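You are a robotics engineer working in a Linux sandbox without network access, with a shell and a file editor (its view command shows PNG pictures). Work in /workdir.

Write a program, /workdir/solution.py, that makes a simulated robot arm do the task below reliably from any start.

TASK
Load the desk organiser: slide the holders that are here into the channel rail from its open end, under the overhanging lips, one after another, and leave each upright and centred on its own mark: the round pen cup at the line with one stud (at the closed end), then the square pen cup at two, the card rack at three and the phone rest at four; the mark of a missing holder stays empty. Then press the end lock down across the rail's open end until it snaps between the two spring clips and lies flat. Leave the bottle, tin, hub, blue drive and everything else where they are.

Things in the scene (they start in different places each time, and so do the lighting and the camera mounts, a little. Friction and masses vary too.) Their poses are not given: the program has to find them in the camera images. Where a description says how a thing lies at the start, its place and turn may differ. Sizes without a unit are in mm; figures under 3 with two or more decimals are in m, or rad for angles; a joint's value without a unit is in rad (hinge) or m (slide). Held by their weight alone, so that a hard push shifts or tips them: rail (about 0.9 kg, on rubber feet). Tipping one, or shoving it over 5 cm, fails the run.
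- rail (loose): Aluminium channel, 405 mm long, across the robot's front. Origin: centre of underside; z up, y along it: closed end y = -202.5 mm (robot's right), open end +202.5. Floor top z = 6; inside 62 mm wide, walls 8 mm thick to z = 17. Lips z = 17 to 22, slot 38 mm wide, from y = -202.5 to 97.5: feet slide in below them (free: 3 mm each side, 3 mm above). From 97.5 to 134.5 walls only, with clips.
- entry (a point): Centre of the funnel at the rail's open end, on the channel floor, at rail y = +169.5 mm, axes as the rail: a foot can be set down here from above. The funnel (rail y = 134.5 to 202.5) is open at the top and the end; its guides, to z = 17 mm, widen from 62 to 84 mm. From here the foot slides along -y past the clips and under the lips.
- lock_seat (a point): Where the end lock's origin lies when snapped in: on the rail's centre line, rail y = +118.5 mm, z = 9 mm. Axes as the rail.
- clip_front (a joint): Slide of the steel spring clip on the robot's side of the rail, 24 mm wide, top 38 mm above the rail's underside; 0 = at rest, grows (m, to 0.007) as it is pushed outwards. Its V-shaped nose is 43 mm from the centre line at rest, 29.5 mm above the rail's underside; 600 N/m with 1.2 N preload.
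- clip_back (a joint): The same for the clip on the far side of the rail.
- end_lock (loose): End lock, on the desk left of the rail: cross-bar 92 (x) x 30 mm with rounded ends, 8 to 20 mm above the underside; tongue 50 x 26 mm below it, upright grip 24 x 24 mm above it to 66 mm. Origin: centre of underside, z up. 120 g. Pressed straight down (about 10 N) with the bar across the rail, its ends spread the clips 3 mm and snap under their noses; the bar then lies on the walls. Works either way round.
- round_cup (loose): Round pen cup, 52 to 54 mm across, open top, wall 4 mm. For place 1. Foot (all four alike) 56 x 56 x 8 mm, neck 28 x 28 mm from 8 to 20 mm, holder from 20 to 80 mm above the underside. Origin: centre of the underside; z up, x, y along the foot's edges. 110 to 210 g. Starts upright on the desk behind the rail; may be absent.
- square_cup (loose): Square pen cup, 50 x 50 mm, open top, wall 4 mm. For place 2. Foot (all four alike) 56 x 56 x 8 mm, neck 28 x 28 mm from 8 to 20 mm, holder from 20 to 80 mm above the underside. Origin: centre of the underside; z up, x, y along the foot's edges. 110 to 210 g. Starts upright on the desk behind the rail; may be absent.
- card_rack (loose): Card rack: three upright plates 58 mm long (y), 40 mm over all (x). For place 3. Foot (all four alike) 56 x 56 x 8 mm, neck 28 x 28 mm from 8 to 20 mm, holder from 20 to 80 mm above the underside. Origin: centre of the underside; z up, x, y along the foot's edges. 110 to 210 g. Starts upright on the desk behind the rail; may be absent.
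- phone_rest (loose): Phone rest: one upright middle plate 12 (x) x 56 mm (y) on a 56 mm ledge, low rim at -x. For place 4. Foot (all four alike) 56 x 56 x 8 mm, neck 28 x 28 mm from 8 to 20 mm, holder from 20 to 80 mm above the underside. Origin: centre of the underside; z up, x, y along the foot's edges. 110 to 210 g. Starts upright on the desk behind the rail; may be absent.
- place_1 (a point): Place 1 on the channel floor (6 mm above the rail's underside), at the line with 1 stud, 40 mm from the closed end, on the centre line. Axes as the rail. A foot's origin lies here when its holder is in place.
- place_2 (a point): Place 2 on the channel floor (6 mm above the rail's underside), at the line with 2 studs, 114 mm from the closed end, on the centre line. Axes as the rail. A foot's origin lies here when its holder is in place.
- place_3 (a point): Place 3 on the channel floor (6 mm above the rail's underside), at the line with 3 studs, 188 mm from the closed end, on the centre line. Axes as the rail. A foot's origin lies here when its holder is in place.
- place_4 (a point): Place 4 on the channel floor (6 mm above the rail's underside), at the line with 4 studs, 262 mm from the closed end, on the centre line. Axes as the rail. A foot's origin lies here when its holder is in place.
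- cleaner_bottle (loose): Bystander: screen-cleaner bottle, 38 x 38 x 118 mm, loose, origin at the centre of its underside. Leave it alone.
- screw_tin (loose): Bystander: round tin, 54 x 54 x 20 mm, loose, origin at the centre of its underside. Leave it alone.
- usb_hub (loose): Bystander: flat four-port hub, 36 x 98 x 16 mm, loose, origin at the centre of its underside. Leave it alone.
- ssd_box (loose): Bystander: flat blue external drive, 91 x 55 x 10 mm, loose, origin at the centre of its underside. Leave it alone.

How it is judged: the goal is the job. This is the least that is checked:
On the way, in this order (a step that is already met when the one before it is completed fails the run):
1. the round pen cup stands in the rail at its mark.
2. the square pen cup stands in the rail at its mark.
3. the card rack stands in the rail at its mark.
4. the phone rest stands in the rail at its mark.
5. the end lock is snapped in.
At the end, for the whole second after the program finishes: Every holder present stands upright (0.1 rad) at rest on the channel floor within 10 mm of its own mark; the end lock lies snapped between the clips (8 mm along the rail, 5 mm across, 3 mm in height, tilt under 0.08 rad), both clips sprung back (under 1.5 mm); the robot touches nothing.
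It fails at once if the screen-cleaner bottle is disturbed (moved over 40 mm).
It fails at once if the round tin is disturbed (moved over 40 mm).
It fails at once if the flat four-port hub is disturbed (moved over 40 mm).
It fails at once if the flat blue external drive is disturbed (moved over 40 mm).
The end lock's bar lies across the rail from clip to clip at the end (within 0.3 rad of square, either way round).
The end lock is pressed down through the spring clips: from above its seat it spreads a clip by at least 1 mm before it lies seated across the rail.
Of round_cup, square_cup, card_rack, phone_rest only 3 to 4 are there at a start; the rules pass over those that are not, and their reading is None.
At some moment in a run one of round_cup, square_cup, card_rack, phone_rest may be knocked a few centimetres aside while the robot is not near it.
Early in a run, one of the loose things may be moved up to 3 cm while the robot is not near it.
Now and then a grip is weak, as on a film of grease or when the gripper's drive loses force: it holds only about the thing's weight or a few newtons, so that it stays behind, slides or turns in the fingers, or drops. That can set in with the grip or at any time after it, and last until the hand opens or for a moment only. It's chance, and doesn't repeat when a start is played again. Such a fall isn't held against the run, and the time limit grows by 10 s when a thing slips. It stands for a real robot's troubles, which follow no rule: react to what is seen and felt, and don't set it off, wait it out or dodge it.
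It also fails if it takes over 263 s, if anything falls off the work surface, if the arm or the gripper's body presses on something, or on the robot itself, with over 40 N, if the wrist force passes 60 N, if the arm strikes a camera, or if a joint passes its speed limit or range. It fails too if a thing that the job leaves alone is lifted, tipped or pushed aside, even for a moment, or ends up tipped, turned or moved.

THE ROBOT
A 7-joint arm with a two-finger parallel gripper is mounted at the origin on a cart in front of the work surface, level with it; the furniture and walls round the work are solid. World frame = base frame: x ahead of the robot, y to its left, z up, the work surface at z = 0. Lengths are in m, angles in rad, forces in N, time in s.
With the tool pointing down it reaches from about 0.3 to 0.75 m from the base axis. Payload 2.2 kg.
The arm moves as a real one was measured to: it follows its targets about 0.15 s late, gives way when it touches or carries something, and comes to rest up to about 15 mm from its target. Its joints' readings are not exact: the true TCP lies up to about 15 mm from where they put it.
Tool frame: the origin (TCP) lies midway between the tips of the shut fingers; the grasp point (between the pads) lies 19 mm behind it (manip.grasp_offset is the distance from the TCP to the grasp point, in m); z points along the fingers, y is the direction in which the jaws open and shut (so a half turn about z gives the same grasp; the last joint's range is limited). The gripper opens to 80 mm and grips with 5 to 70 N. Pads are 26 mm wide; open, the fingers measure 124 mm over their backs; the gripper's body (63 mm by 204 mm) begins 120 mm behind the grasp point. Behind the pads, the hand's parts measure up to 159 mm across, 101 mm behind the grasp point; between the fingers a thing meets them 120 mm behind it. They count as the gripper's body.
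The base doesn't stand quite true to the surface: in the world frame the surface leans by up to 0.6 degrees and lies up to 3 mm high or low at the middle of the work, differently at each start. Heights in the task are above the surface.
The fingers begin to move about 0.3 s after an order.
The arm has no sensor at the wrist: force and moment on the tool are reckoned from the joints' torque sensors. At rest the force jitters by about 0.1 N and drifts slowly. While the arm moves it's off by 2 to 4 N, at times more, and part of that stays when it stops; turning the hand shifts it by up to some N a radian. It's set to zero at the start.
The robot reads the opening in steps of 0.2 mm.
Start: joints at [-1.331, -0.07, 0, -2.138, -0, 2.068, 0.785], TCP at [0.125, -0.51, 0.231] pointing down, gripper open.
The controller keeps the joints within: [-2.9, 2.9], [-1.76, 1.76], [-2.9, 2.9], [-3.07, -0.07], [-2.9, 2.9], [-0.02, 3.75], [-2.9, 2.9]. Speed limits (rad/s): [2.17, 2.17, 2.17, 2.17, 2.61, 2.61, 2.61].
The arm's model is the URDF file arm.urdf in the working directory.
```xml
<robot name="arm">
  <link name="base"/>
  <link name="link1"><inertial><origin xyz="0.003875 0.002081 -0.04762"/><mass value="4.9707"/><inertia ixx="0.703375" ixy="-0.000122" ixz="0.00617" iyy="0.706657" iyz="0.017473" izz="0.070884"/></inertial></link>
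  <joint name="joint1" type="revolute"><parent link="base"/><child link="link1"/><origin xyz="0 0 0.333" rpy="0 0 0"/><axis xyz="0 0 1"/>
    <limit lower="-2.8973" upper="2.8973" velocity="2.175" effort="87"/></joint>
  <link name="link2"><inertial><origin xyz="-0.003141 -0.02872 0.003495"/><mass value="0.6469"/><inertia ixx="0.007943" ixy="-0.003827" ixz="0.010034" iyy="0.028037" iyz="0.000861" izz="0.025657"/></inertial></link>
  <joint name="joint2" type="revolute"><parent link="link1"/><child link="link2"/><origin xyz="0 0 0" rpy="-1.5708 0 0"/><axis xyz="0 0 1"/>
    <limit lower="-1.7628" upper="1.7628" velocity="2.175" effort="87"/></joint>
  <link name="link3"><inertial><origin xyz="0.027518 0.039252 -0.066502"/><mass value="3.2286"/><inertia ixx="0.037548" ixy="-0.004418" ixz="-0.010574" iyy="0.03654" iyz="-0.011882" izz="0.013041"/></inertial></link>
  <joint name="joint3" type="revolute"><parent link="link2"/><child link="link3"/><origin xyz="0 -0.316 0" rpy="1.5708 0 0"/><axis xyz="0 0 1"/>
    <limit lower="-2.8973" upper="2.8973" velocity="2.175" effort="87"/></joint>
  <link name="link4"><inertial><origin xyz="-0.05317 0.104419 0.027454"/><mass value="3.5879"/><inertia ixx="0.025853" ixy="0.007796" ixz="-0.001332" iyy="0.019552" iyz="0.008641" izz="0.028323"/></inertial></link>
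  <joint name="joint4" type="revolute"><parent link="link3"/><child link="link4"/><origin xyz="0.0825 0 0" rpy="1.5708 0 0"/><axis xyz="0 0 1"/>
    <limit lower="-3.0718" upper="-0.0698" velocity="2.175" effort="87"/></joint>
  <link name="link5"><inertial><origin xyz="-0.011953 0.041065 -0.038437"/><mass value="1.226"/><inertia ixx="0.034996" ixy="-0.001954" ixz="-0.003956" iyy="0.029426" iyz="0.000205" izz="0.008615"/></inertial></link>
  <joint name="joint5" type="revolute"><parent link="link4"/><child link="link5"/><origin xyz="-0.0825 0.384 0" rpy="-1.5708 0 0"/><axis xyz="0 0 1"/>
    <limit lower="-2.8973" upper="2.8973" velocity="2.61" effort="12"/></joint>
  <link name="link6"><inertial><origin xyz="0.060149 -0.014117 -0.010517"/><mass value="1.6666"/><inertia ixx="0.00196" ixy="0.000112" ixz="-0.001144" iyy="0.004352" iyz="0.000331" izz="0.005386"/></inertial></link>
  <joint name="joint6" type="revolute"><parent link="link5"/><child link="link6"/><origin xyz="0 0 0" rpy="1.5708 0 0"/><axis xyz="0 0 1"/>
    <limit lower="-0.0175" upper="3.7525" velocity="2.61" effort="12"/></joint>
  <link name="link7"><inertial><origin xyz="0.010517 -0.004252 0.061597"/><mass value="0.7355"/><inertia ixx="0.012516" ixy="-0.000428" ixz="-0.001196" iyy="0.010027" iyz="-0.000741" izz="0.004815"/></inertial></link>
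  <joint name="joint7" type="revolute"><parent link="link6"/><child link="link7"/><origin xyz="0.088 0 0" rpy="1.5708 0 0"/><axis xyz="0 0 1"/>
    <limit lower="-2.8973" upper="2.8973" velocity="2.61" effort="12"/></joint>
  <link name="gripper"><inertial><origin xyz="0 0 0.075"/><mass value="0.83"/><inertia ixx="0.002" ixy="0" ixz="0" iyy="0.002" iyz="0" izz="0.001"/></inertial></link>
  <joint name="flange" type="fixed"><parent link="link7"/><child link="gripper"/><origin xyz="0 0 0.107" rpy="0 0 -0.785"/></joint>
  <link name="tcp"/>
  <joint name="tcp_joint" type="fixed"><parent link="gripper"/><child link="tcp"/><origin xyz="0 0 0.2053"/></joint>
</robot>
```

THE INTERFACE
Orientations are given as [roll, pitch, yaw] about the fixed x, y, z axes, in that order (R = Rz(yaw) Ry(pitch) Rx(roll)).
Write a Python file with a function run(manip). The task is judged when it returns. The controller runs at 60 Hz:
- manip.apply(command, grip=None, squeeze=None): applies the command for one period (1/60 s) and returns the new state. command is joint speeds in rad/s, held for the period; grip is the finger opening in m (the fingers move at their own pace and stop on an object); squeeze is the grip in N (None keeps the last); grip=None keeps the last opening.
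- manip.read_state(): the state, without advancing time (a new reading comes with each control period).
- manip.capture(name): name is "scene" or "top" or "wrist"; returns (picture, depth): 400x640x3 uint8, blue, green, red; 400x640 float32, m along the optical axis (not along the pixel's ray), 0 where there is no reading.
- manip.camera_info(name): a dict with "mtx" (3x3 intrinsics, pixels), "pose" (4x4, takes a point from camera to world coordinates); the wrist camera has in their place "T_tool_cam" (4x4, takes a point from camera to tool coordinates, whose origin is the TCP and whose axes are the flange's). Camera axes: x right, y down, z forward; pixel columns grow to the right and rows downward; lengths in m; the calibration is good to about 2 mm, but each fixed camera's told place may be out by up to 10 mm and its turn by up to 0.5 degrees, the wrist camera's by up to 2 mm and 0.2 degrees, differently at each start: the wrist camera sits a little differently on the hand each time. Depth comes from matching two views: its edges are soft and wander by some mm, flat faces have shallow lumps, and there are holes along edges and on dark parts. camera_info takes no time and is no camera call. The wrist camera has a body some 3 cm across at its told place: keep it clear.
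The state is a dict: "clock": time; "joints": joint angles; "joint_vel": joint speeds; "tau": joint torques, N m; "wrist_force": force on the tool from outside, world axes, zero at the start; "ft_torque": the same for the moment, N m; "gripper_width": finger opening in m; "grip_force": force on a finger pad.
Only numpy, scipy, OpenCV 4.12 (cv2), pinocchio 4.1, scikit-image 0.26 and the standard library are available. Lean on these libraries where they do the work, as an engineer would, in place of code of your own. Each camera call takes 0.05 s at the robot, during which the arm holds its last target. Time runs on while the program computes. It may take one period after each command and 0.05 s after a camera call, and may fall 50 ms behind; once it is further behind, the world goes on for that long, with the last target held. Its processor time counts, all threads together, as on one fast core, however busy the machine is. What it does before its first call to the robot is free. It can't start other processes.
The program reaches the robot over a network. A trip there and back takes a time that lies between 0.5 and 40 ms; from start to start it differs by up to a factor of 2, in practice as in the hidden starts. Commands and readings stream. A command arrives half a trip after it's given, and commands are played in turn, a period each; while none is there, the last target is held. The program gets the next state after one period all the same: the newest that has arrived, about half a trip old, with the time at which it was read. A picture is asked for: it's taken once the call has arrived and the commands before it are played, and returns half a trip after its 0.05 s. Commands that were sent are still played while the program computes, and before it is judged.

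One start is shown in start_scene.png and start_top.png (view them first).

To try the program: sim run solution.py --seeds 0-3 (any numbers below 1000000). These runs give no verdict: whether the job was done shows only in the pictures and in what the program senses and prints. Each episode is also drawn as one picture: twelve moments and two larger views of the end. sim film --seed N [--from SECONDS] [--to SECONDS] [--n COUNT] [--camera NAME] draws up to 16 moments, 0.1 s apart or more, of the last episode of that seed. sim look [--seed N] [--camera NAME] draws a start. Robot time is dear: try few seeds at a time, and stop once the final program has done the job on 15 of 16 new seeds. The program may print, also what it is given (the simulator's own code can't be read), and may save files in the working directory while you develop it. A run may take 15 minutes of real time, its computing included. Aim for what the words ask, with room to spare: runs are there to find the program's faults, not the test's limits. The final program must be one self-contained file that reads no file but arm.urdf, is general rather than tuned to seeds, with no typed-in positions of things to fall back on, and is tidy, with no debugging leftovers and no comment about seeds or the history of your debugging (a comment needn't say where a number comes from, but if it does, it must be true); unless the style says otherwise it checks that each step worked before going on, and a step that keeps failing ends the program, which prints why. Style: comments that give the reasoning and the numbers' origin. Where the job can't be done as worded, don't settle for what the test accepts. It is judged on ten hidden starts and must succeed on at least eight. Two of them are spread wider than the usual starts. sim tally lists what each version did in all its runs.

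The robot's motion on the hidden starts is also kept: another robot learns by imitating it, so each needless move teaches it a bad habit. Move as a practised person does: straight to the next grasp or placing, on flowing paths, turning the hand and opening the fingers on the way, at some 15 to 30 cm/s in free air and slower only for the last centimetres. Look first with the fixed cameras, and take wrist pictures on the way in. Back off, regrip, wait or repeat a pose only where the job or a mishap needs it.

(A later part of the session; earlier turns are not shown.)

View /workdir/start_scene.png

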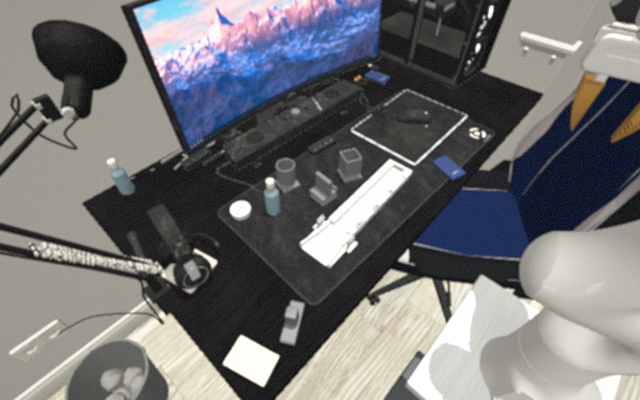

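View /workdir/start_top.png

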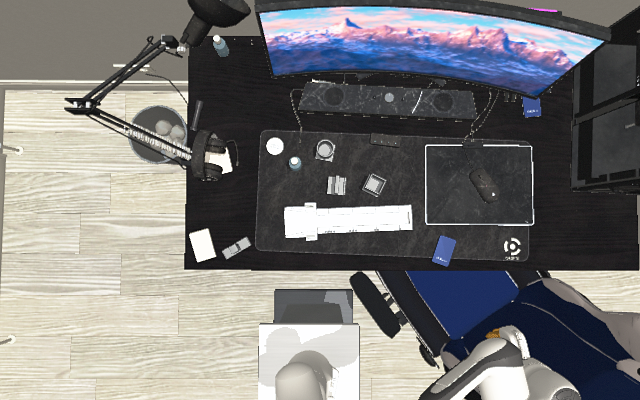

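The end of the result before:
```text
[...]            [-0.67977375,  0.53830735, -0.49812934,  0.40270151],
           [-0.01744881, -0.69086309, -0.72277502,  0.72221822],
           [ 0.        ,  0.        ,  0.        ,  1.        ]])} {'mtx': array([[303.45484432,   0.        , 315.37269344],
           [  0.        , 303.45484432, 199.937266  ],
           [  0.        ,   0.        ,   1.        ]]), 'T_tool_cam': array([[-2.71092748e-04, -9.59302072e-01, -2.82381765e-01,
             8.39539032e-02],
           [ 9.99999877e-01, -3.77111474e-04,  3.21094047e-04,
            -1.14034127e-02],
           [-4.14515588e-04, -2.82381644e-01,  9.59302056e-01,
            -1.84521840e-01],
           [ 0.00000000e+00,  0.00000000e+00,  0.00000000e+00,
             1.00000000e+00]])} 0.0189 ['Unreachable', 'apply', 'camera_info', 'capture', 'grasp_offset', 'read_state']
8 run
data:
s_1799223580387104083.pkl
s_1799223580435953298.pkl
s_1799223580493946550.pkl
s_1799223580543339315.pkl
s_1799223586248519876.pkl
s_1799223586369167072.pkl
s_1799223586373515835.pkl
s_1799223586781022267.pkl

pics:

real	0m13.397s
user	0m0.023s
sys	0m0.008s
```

```bash
cd /workdir; cat > v0.py <<'E'
import numpy as np, pickle, glob, cv2
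def cloud(d,K,T):
    v,u=np.mgrid[:400,:640]
    P=np.stack([(u-K[0,2])/K[0,0]*d,(v-K[1,2])/K[1,1]*d,d],-1)
    return P@T[:3,:3].T+T[:3,3]
rows=[];rows2=[]
for f in sorted(glob.glob('data/s_*.pkl')):
    D=pickle.load(open(f,'rb'))
    im,d=D['top'];P=cloud(d,D['top_i']['mtx'],D['top_i']['pose'])
    h=cv2.applyColorMap(np.clip((P[...,2]+.02)/.12*255,0,255).astype('u1'),cv2.COLORMAP_TURBO);h[d==0]=0
    c=lambda a:cv2.resize(a[100:290,170:490],None,fx=2.5,fy=2.5,interpolation=cv2.INTER_NEAREST)
    rows.append(np.hstack([c(im),c(h)]))
    im,d=D['scene'];P=cloud(d,D['scene_i']['mtx'],D['scene_i']['pose'])
    h=cv2.applyColorMap(np.clip((P[...,2]+.02)/.12*255,0,255).astype('u1'),cv2.COLORMAP_TURBO);h[d==0]=0
    c=lambda a:cv2.resize(a[110:370,180:500],None,fx=2.5,fy=2.5,interpolation=cv2.INTER_NEAREST)
    rows2.append(np.hstack([c(im),c(h)]))
cv2.imwrite('pics/a.png',np.vstack(rows[:4]));cv2.imwrite('pics/b.png',np.vstack(rows[4:]));cv2.imwrite('pics/c.png',np.vstack(rows2[:3]))
E
python3 v0.py
```

View /workdir/pics/a.png

View /workdir/pics/b.png

View /workdir/pics/c.png

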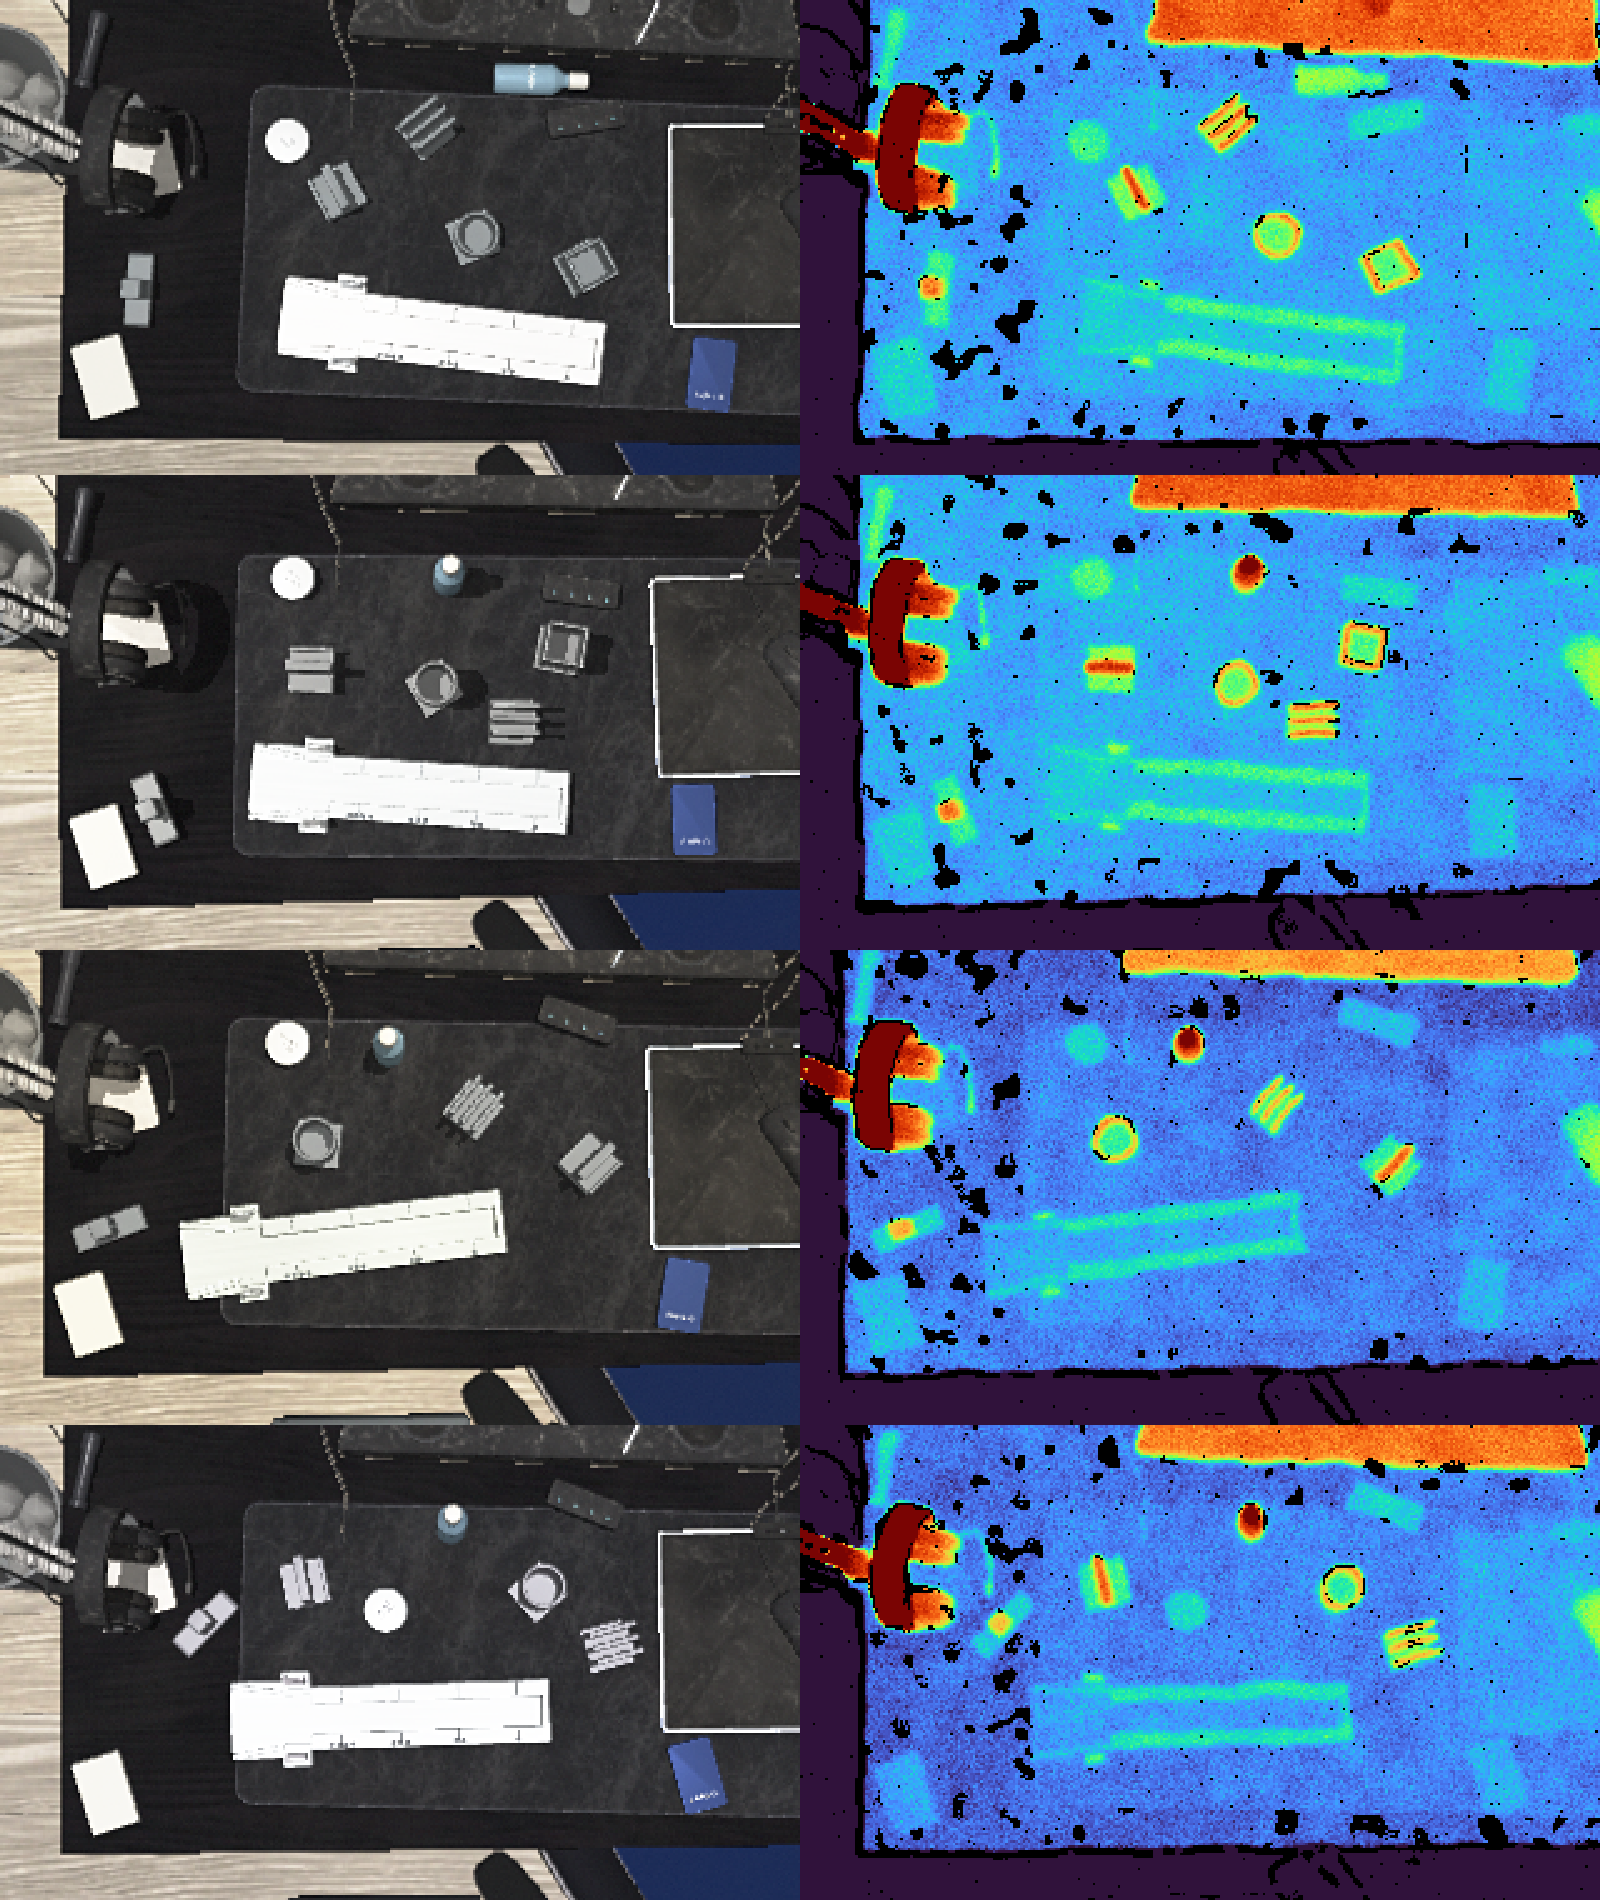

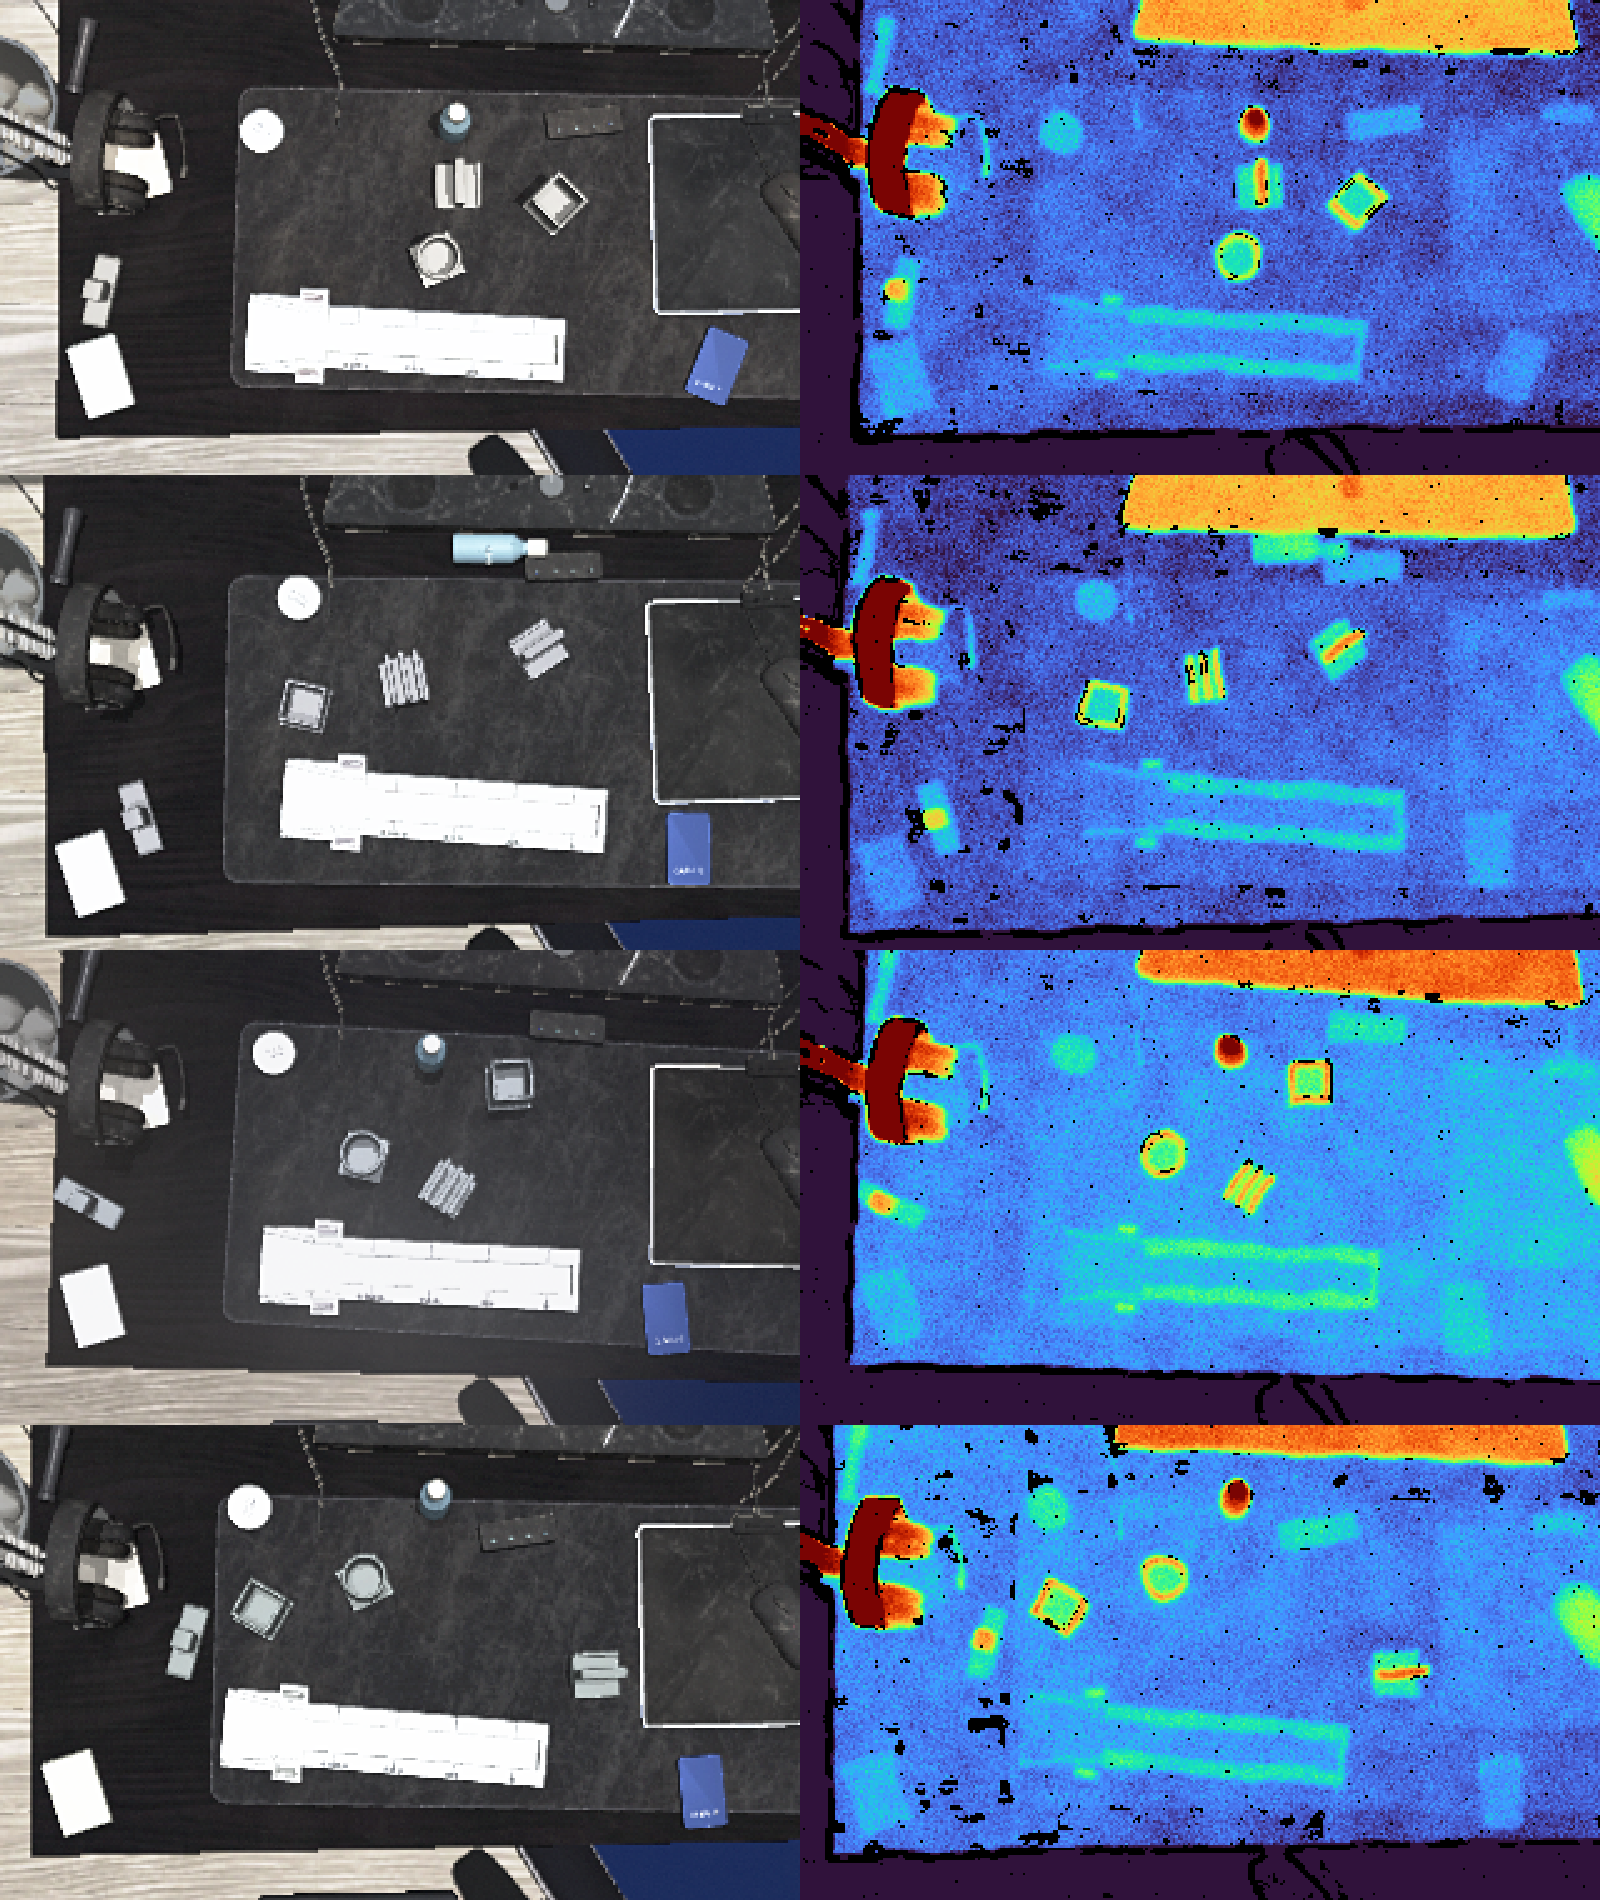

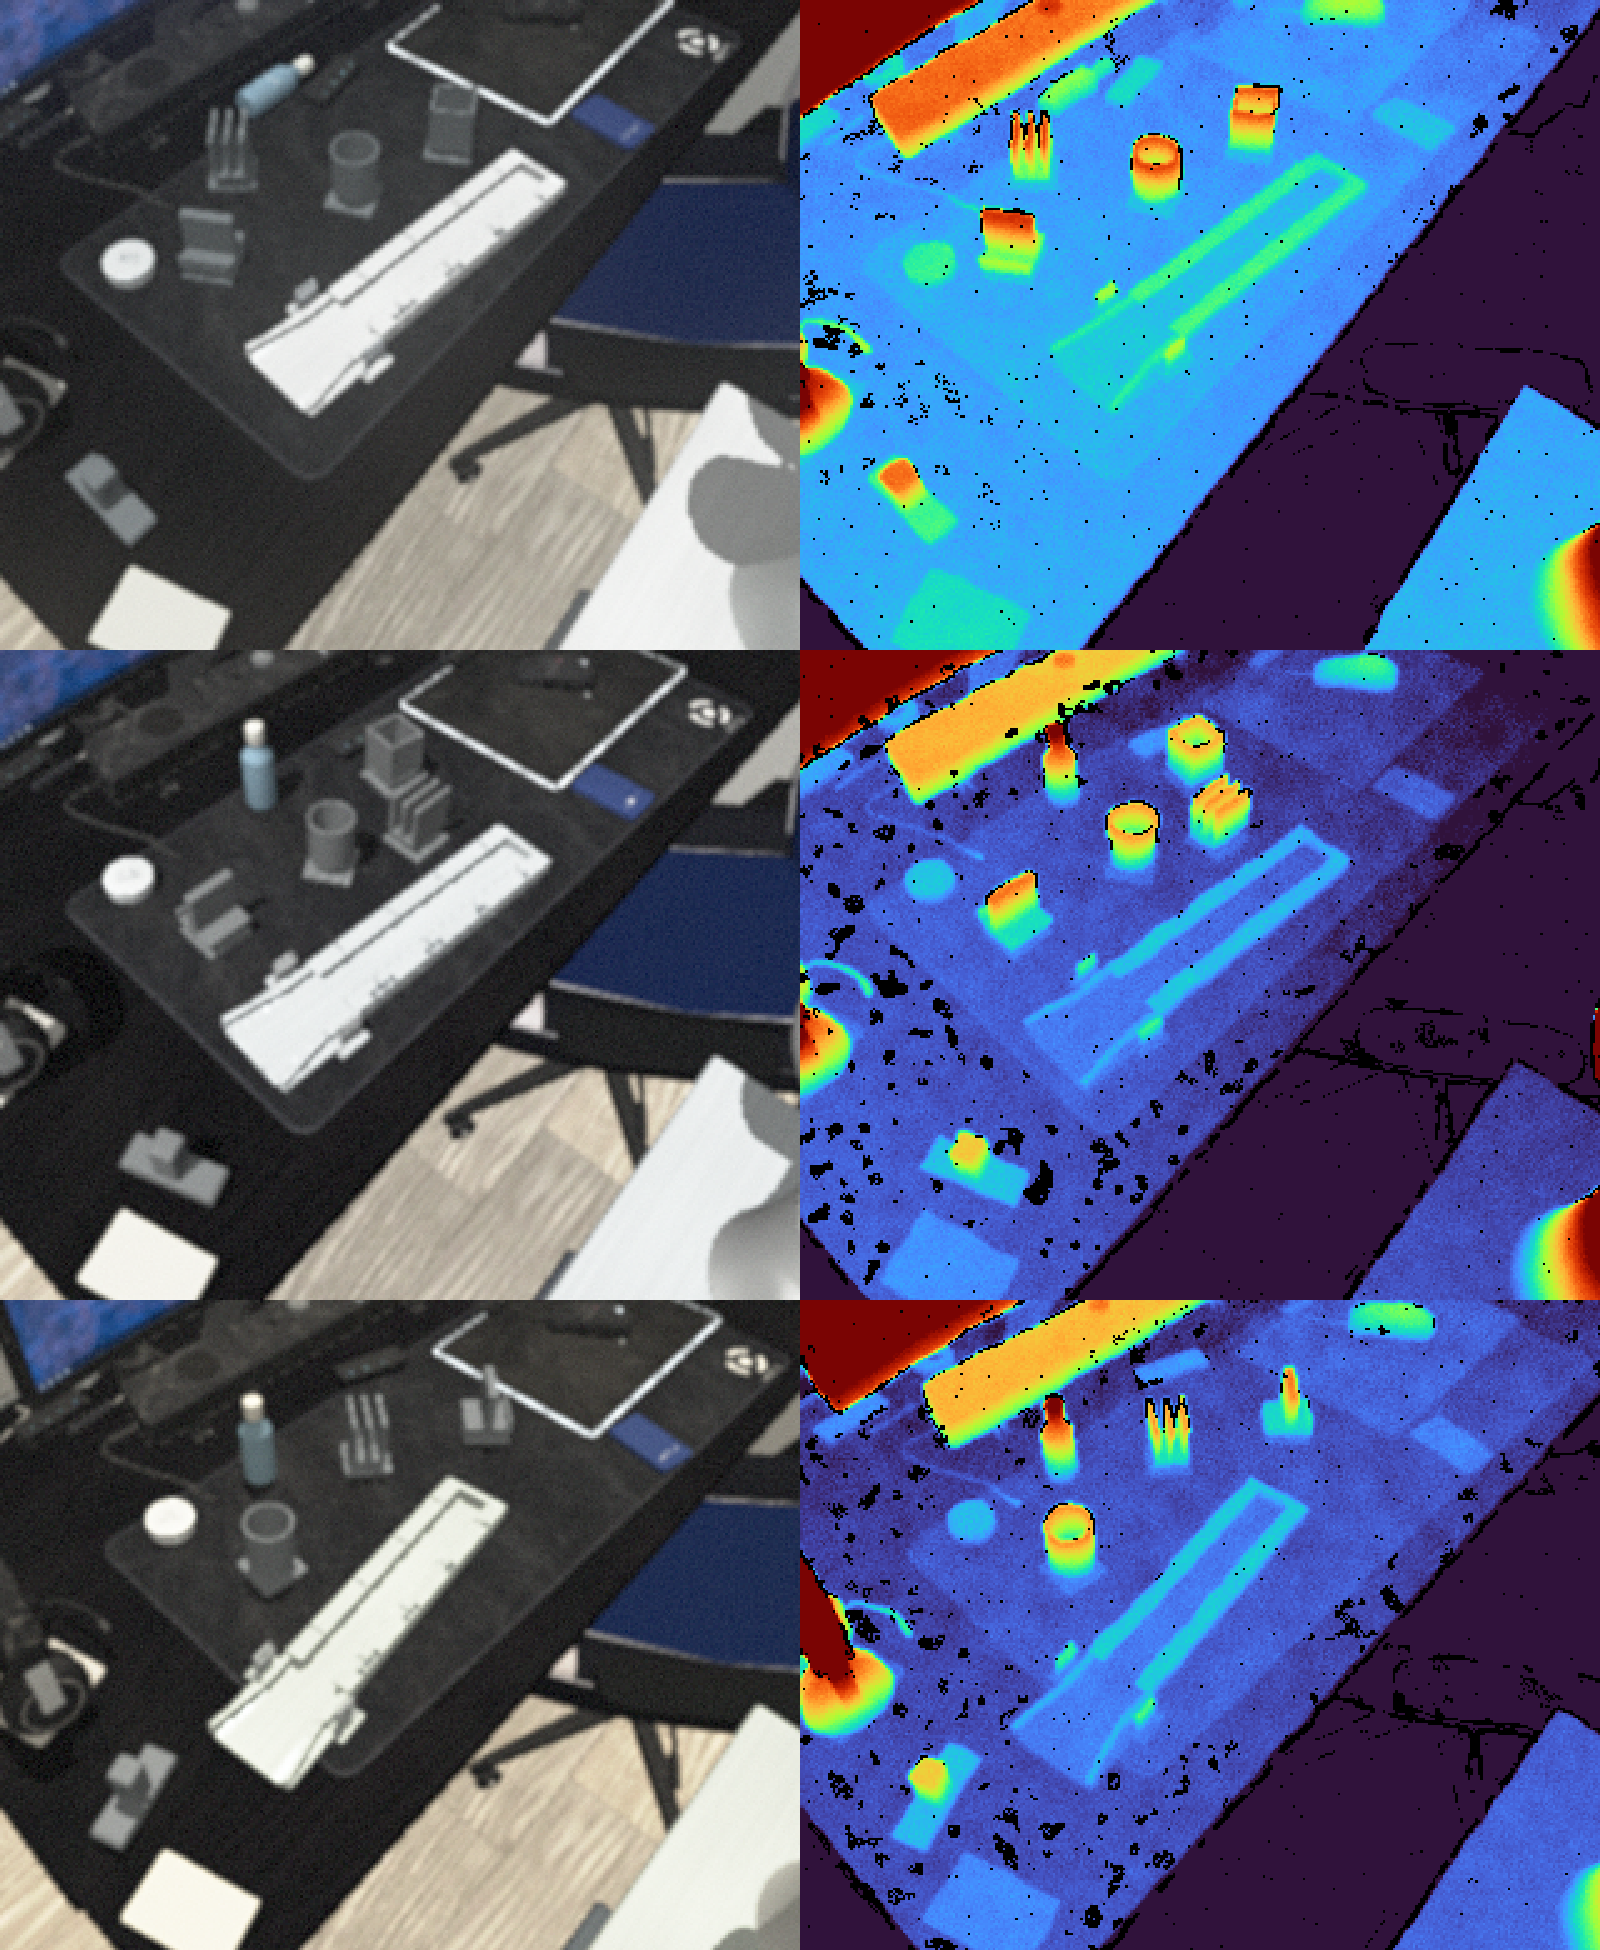

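```bash
cd /workdir; cat > v1.py <<'E'
import numpy as np, pickle, glob, cv2
from v0 import cloud
rows=[]
for f in sorted(glob.glob('data/s_*.pkl'))[3:8:4]:
    D=pickle.load(open(f,'rb'))
    H=np.full((260,400),-1.)
    for n in('top','scene'):
        im,d=D[n];P=cloud(d,D[n+'_i']['mtx'],D[n+'_i']['pose'])[d>0]
        i=((1.1-P[:,0])/.005).astype(int);j=((1.0-P[:,1])/.005).astype(int)
        ok=(i>=0)&(i<260)&(j>=0)&(j<400)
        np.maximum.at(H,(i[ok],j[ok]),P[ok,2])
    h=cv2.applyColorMap(np.clip((H+.05)/.75*255,0,255).astype('u1'),cv2.COLORMAP_TURBO);h[H==-1]=0
    h=cv2.resize(h,None,fx=4,fy=4,interpolation=cv2.INTER_NEAREST)
    for x in np.arange(-.1,1.1,.1):
        r=int((1.1-x)/.005*4);cv2.line(h,(0,r),(1600,r),(200,200,200),1);cv2.putText(h,'%.1f'%x,(0,r),0,.5,(255,255,255))
    for y in np.arange(-.9,1,.1):
        r=int((1-y)/.005*4);cv2.line(h,(r,0),(r,1040),(200,200,200),1);cv2.putText(h,'%.1f'%y,(r,15),0,.5,(255,255,255))
    for k,z in enumerate(np.arange(0,.71,.1)):
        c=cv2.applyColorMap(np.array([[(z+.05)/.75*255]]).clip(0,255).astype('u1'),cv2.COLORMAP_TURBO)[0,0]
        cv2.rectangle(h,(60+k*60,1000),(120+k*60,1040),c.tolist(),-1);cv2.putText(h,'%.1f'%z,(70+k*60,1025),0,.6,(255,255,255))
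    rows.append(h)
cv2.imwrite('pics/a.png',np.vstack(rows))
cv2.imwrite('pics/b.png',cv2.resize(D['wrist'][0],None,fx=2,fy=2))
E
python3 v1.py
```

View /workdir/pics/a.png

View /workdir/pics/b.png

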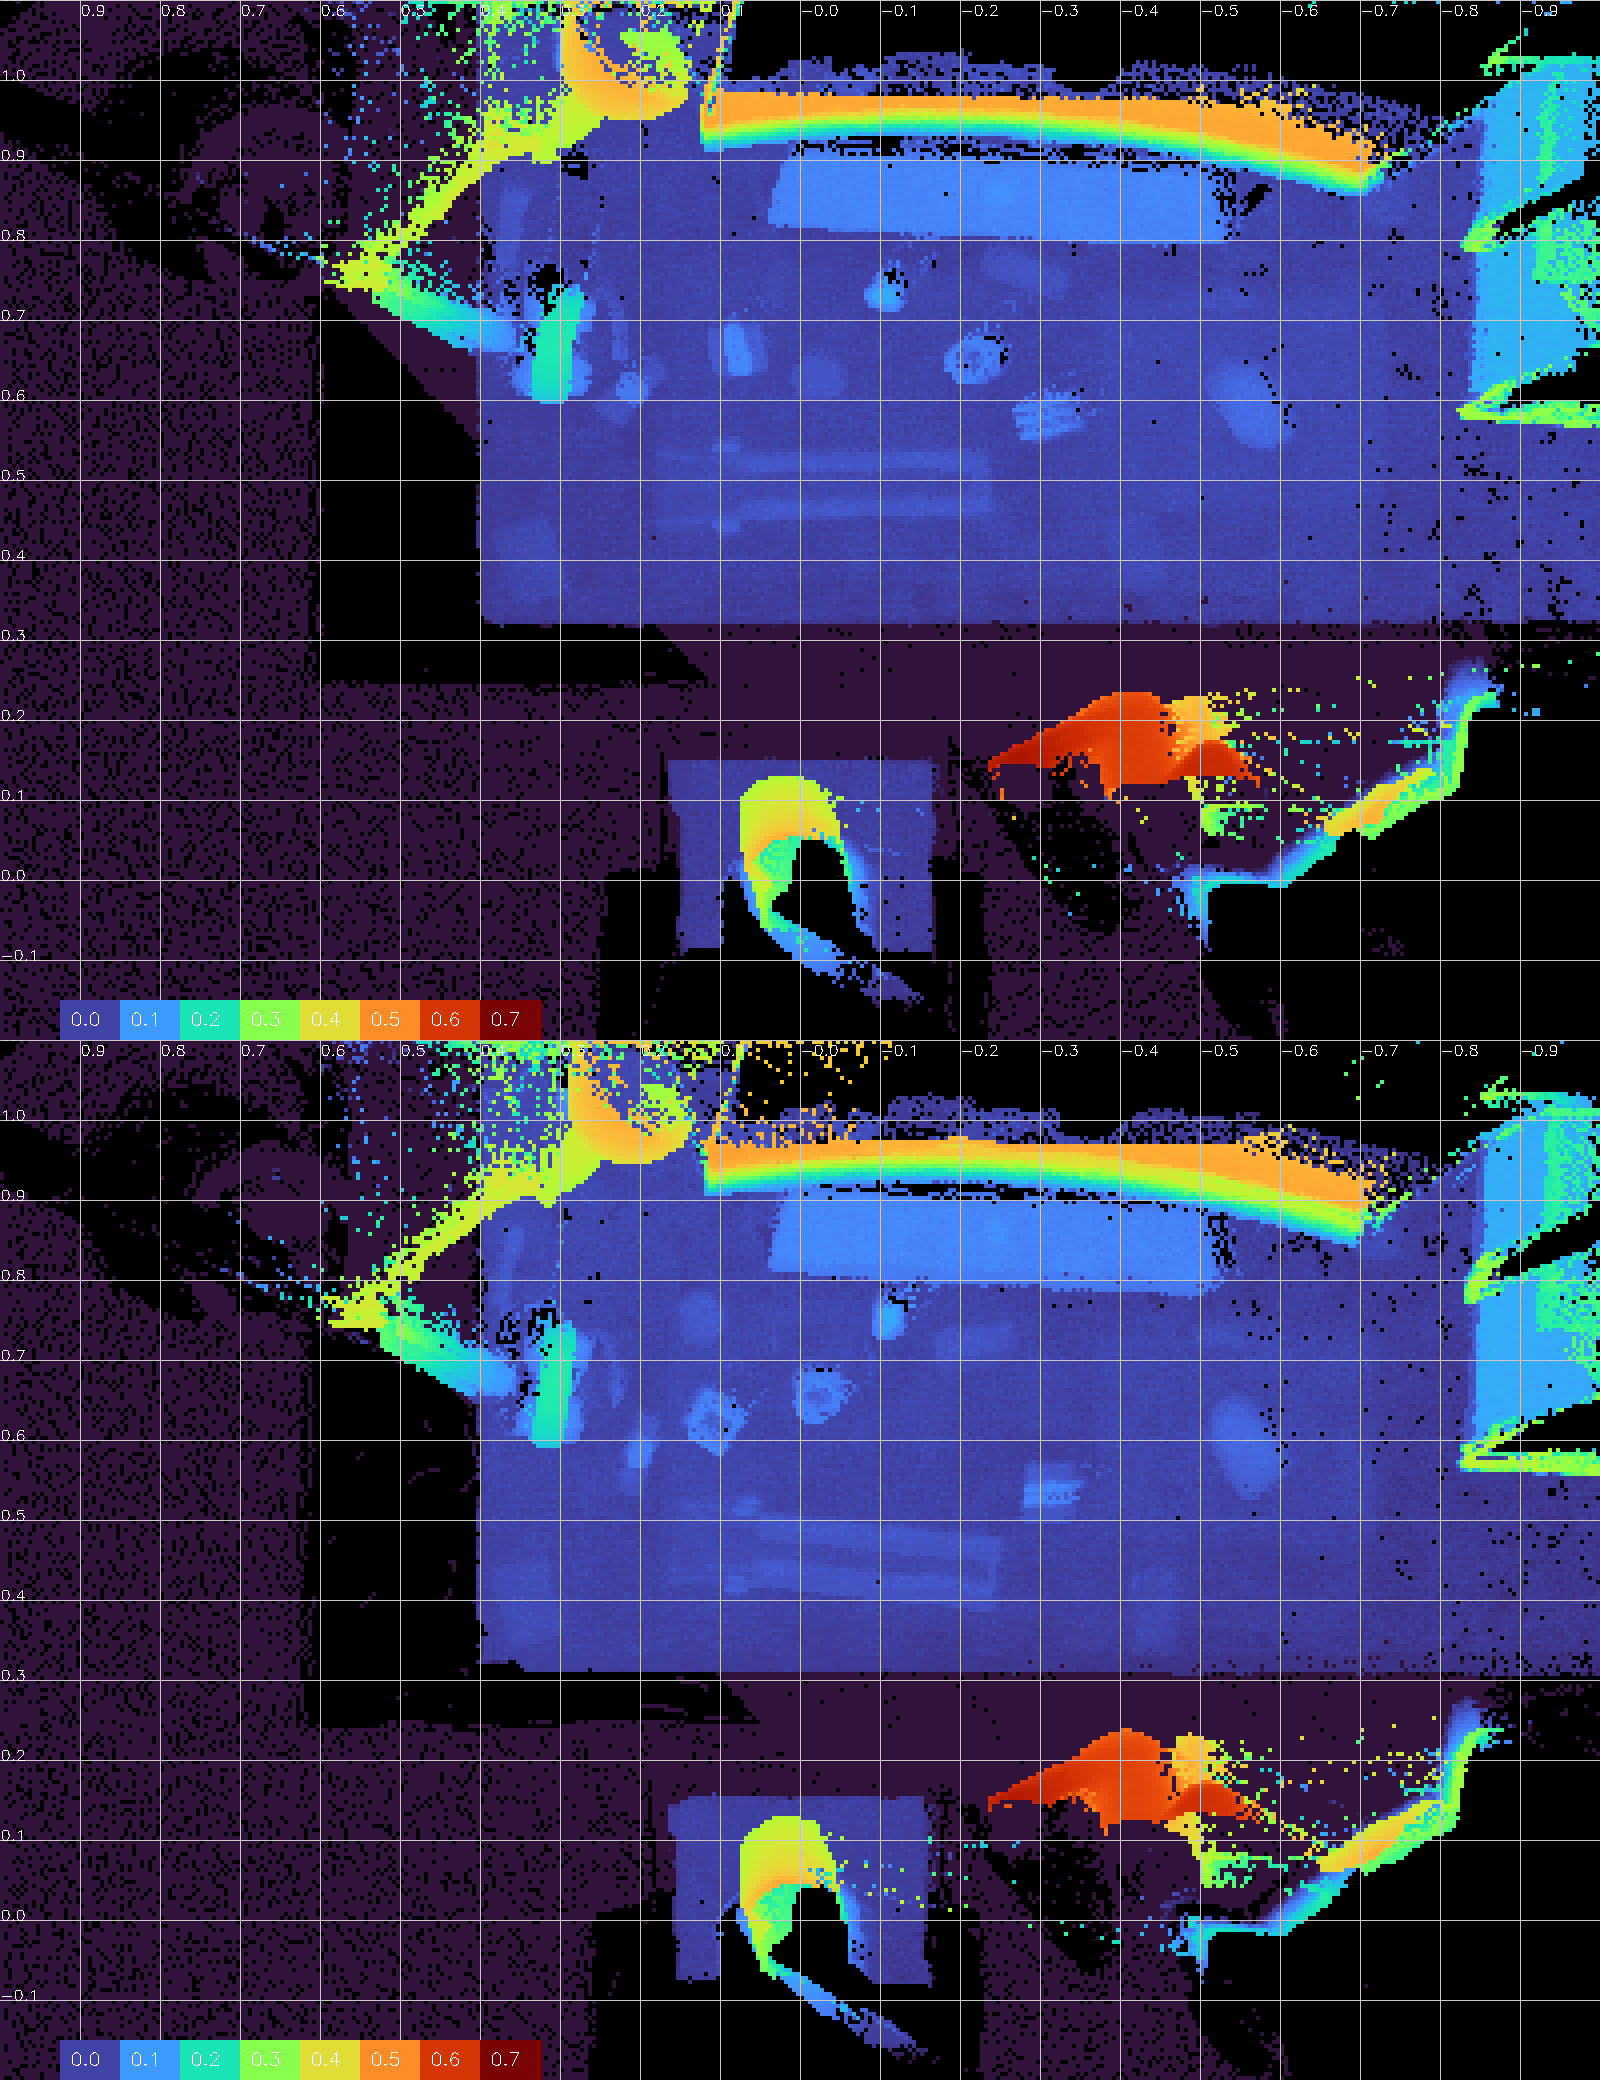

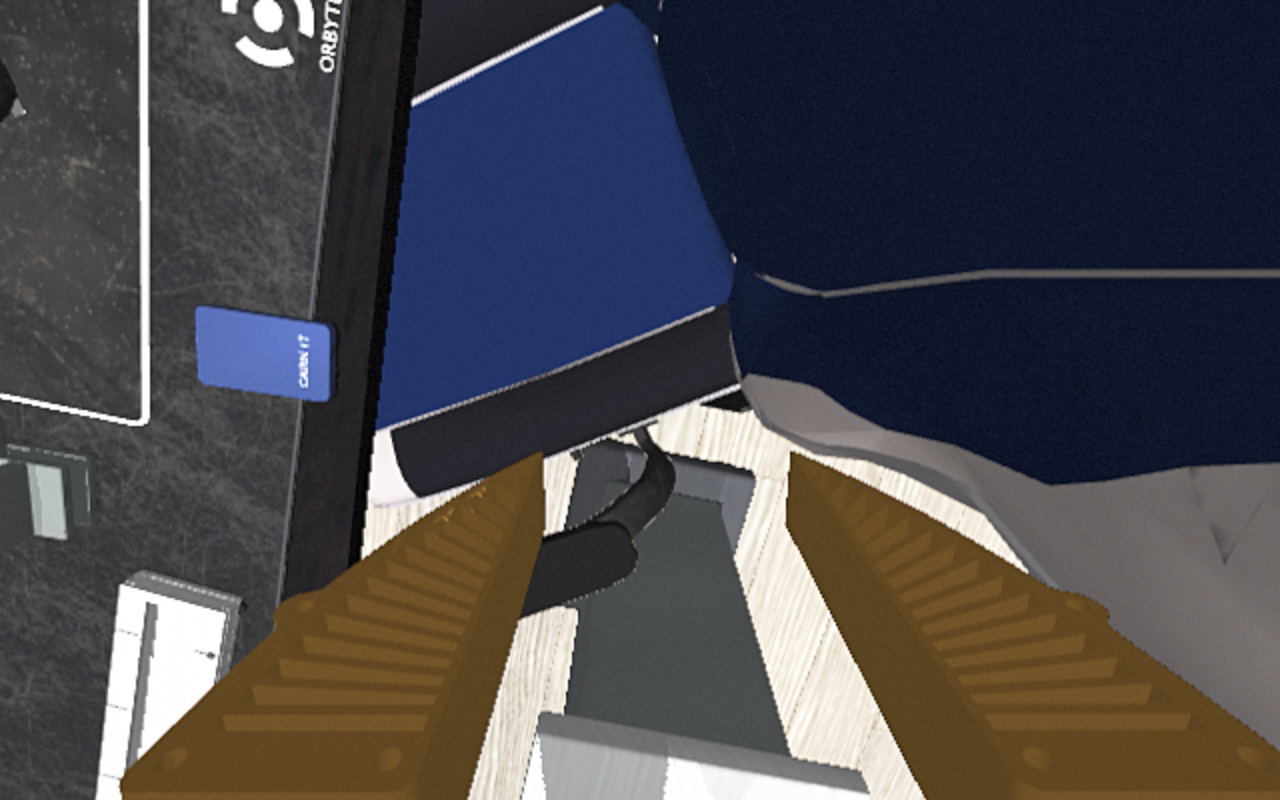

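```bash
cd /workdir; rm data/*.tmp 2>/dev/null; cat > probe1.py <<'E'
import numpy as np, pickle, time, cv2, pinocchio as pin
M=pin.buildModelFromUrdf('arm.urdf');D=M.createData();F=M.getFrameId('tcp')
def fk(q):
    pin.framesForwardKinematics(M,D,q);return D.oMf[F].homogeneous.copy()
def Rd(y): return pin.rpy.rpyToMatrix(np.pi,0,y)
def ik(q,p,R):
    for _ in range(3):
        T=fk(q);e=np.r_[p-T[:3,3],pin.log3(R@T[:3,:3].T)]
        J=pin.computeFrameJacobian(M,D,q,F,pin.LOCAL_WORLD_ALIGNED)
        Ji=J.T@np.linalg.inv(J@J.T+1e-6*np.eye(6))
        n=np.zeros(7);n[2]=-0.02*q[2]
        q=q+Ji@e+(np.eye(7)-Ji@J)@n
    return q
def run(manip):
    log=[];pics=[]
    S=dict(q=manip.read_state()['joints'].copy())
    T=fk(S['q']);S['p']=T[:3,3];S['y']=np.arctan2(T[1,0],T[0,0])
    def cap(n,tag):
        s0=manip.read_state();im,d=manip.capture(n);s1=manip.read_state()
        pics.append(dict(n=n,tag=tag,im=im,d=d,s0=s0,s1=s1,i=manip.camera_info(n),k=len(log)))
    def step(q):
        s=manip.apply((q-S['q'])*60);S['q']=q;log.append((q.copy(),s))
    def go(p,y,t,wait=0.7,caps=(),tag=''):
        p0,y0=S['p'],S['y'];N=int(t*60);p=np.array(p)
        for k in range(1,N+1):
            u=k/N;u=u**3*(10-15*u+6*u*u)
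            step(ik(S['q'],p0+(p-p0)*u,Rd(y0+(y-y0)*u)))
            if k in [int(c*N) for c in caps]: cap('wrist','mv'+tag)
        S['p'],S['y']=p,y
        for k in range(int(wait*60)): step(S['q'])
        if wait: cap('wrist',tag)
    cap('top','');cap('scene','')
    go([.5,-.25,.2],0,2.5,tag='a')
    go([.6,-.2,.17],0.8,1.5,tag='b')
    go([.62,0,.17],1.57,1.5,tag='c')
    go([.47,.15,.17],1.57,1.5,tag='d')
    go([.47,.15,.07],1.57,1.0,tag='e')
    go([.47,0,.07],1.57,2,tag='f')
    go([.47,-.15,.07],1.57,2,tag='g')
    go([.47,.15,.07],1.57,2.5,caps=(.3,.5,.7),tag='h')
    go([.473,.15,.07],1.57,.3,tag='i')
    go([.476,.15,.07],1.57,.3,tag='i')
    go([.47,.15,.07],1.57,.3,tag='i')
    go([.47,.15,.073],1.57,.3,tag='i')
    go([.47,.15,.067],1.57,.3,tag='i')
    go([.47,.28,.16],0.5,1.5,tag='j')
    go([.47,.1,.16],-0.5,1.5,tag='k')
    cap('top','');cap('scene','')
    pickle.dump((log,pics),open("data/p1_%d.pkl"%time.time_ns(),"wb"))
E
time sim run probe1.py --seeds 0-1; ls data pics
```

```text
seed 0: ran (32.32 s, 0.12 s of it while the program computed)
  peaks (forces smoothed over 0.04 s; joint_speed as a share of its limit): {'wrist_N': 1.89, 'joint_speed': 0.6}
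seed 1: ran (32.18 s)
  peaks (forces smoothed over 0.04 s; joint_speed as a share of its limit): {'wrist_N': 1.93, 'joint_speed': 0.6}
seed 0 drawn, picture: /workdir/pics/film_10_0.png
seed 1 drawn, picture: /workdir/pics/film_10_1.png
2 run
data:
p1_1799223684625791171.pkl
p1_1799223687434992510.pkl
s_1799223580387104083.pkl
s_1799223580435953298.pkl
s_1799223580493946550.pkl
s_1799223580543339315.pkl
s_1799223586248519876.pkl
s_1799223586369167072.pkl
s_1799223586373515835.pkl
s_1799223586781022267.pkl

pics:
a.png
b.png
c.png
film_10_0.png
film_10_1.png

real	0m35.591s
user	0m0.026s
sys	0m0.005s
```

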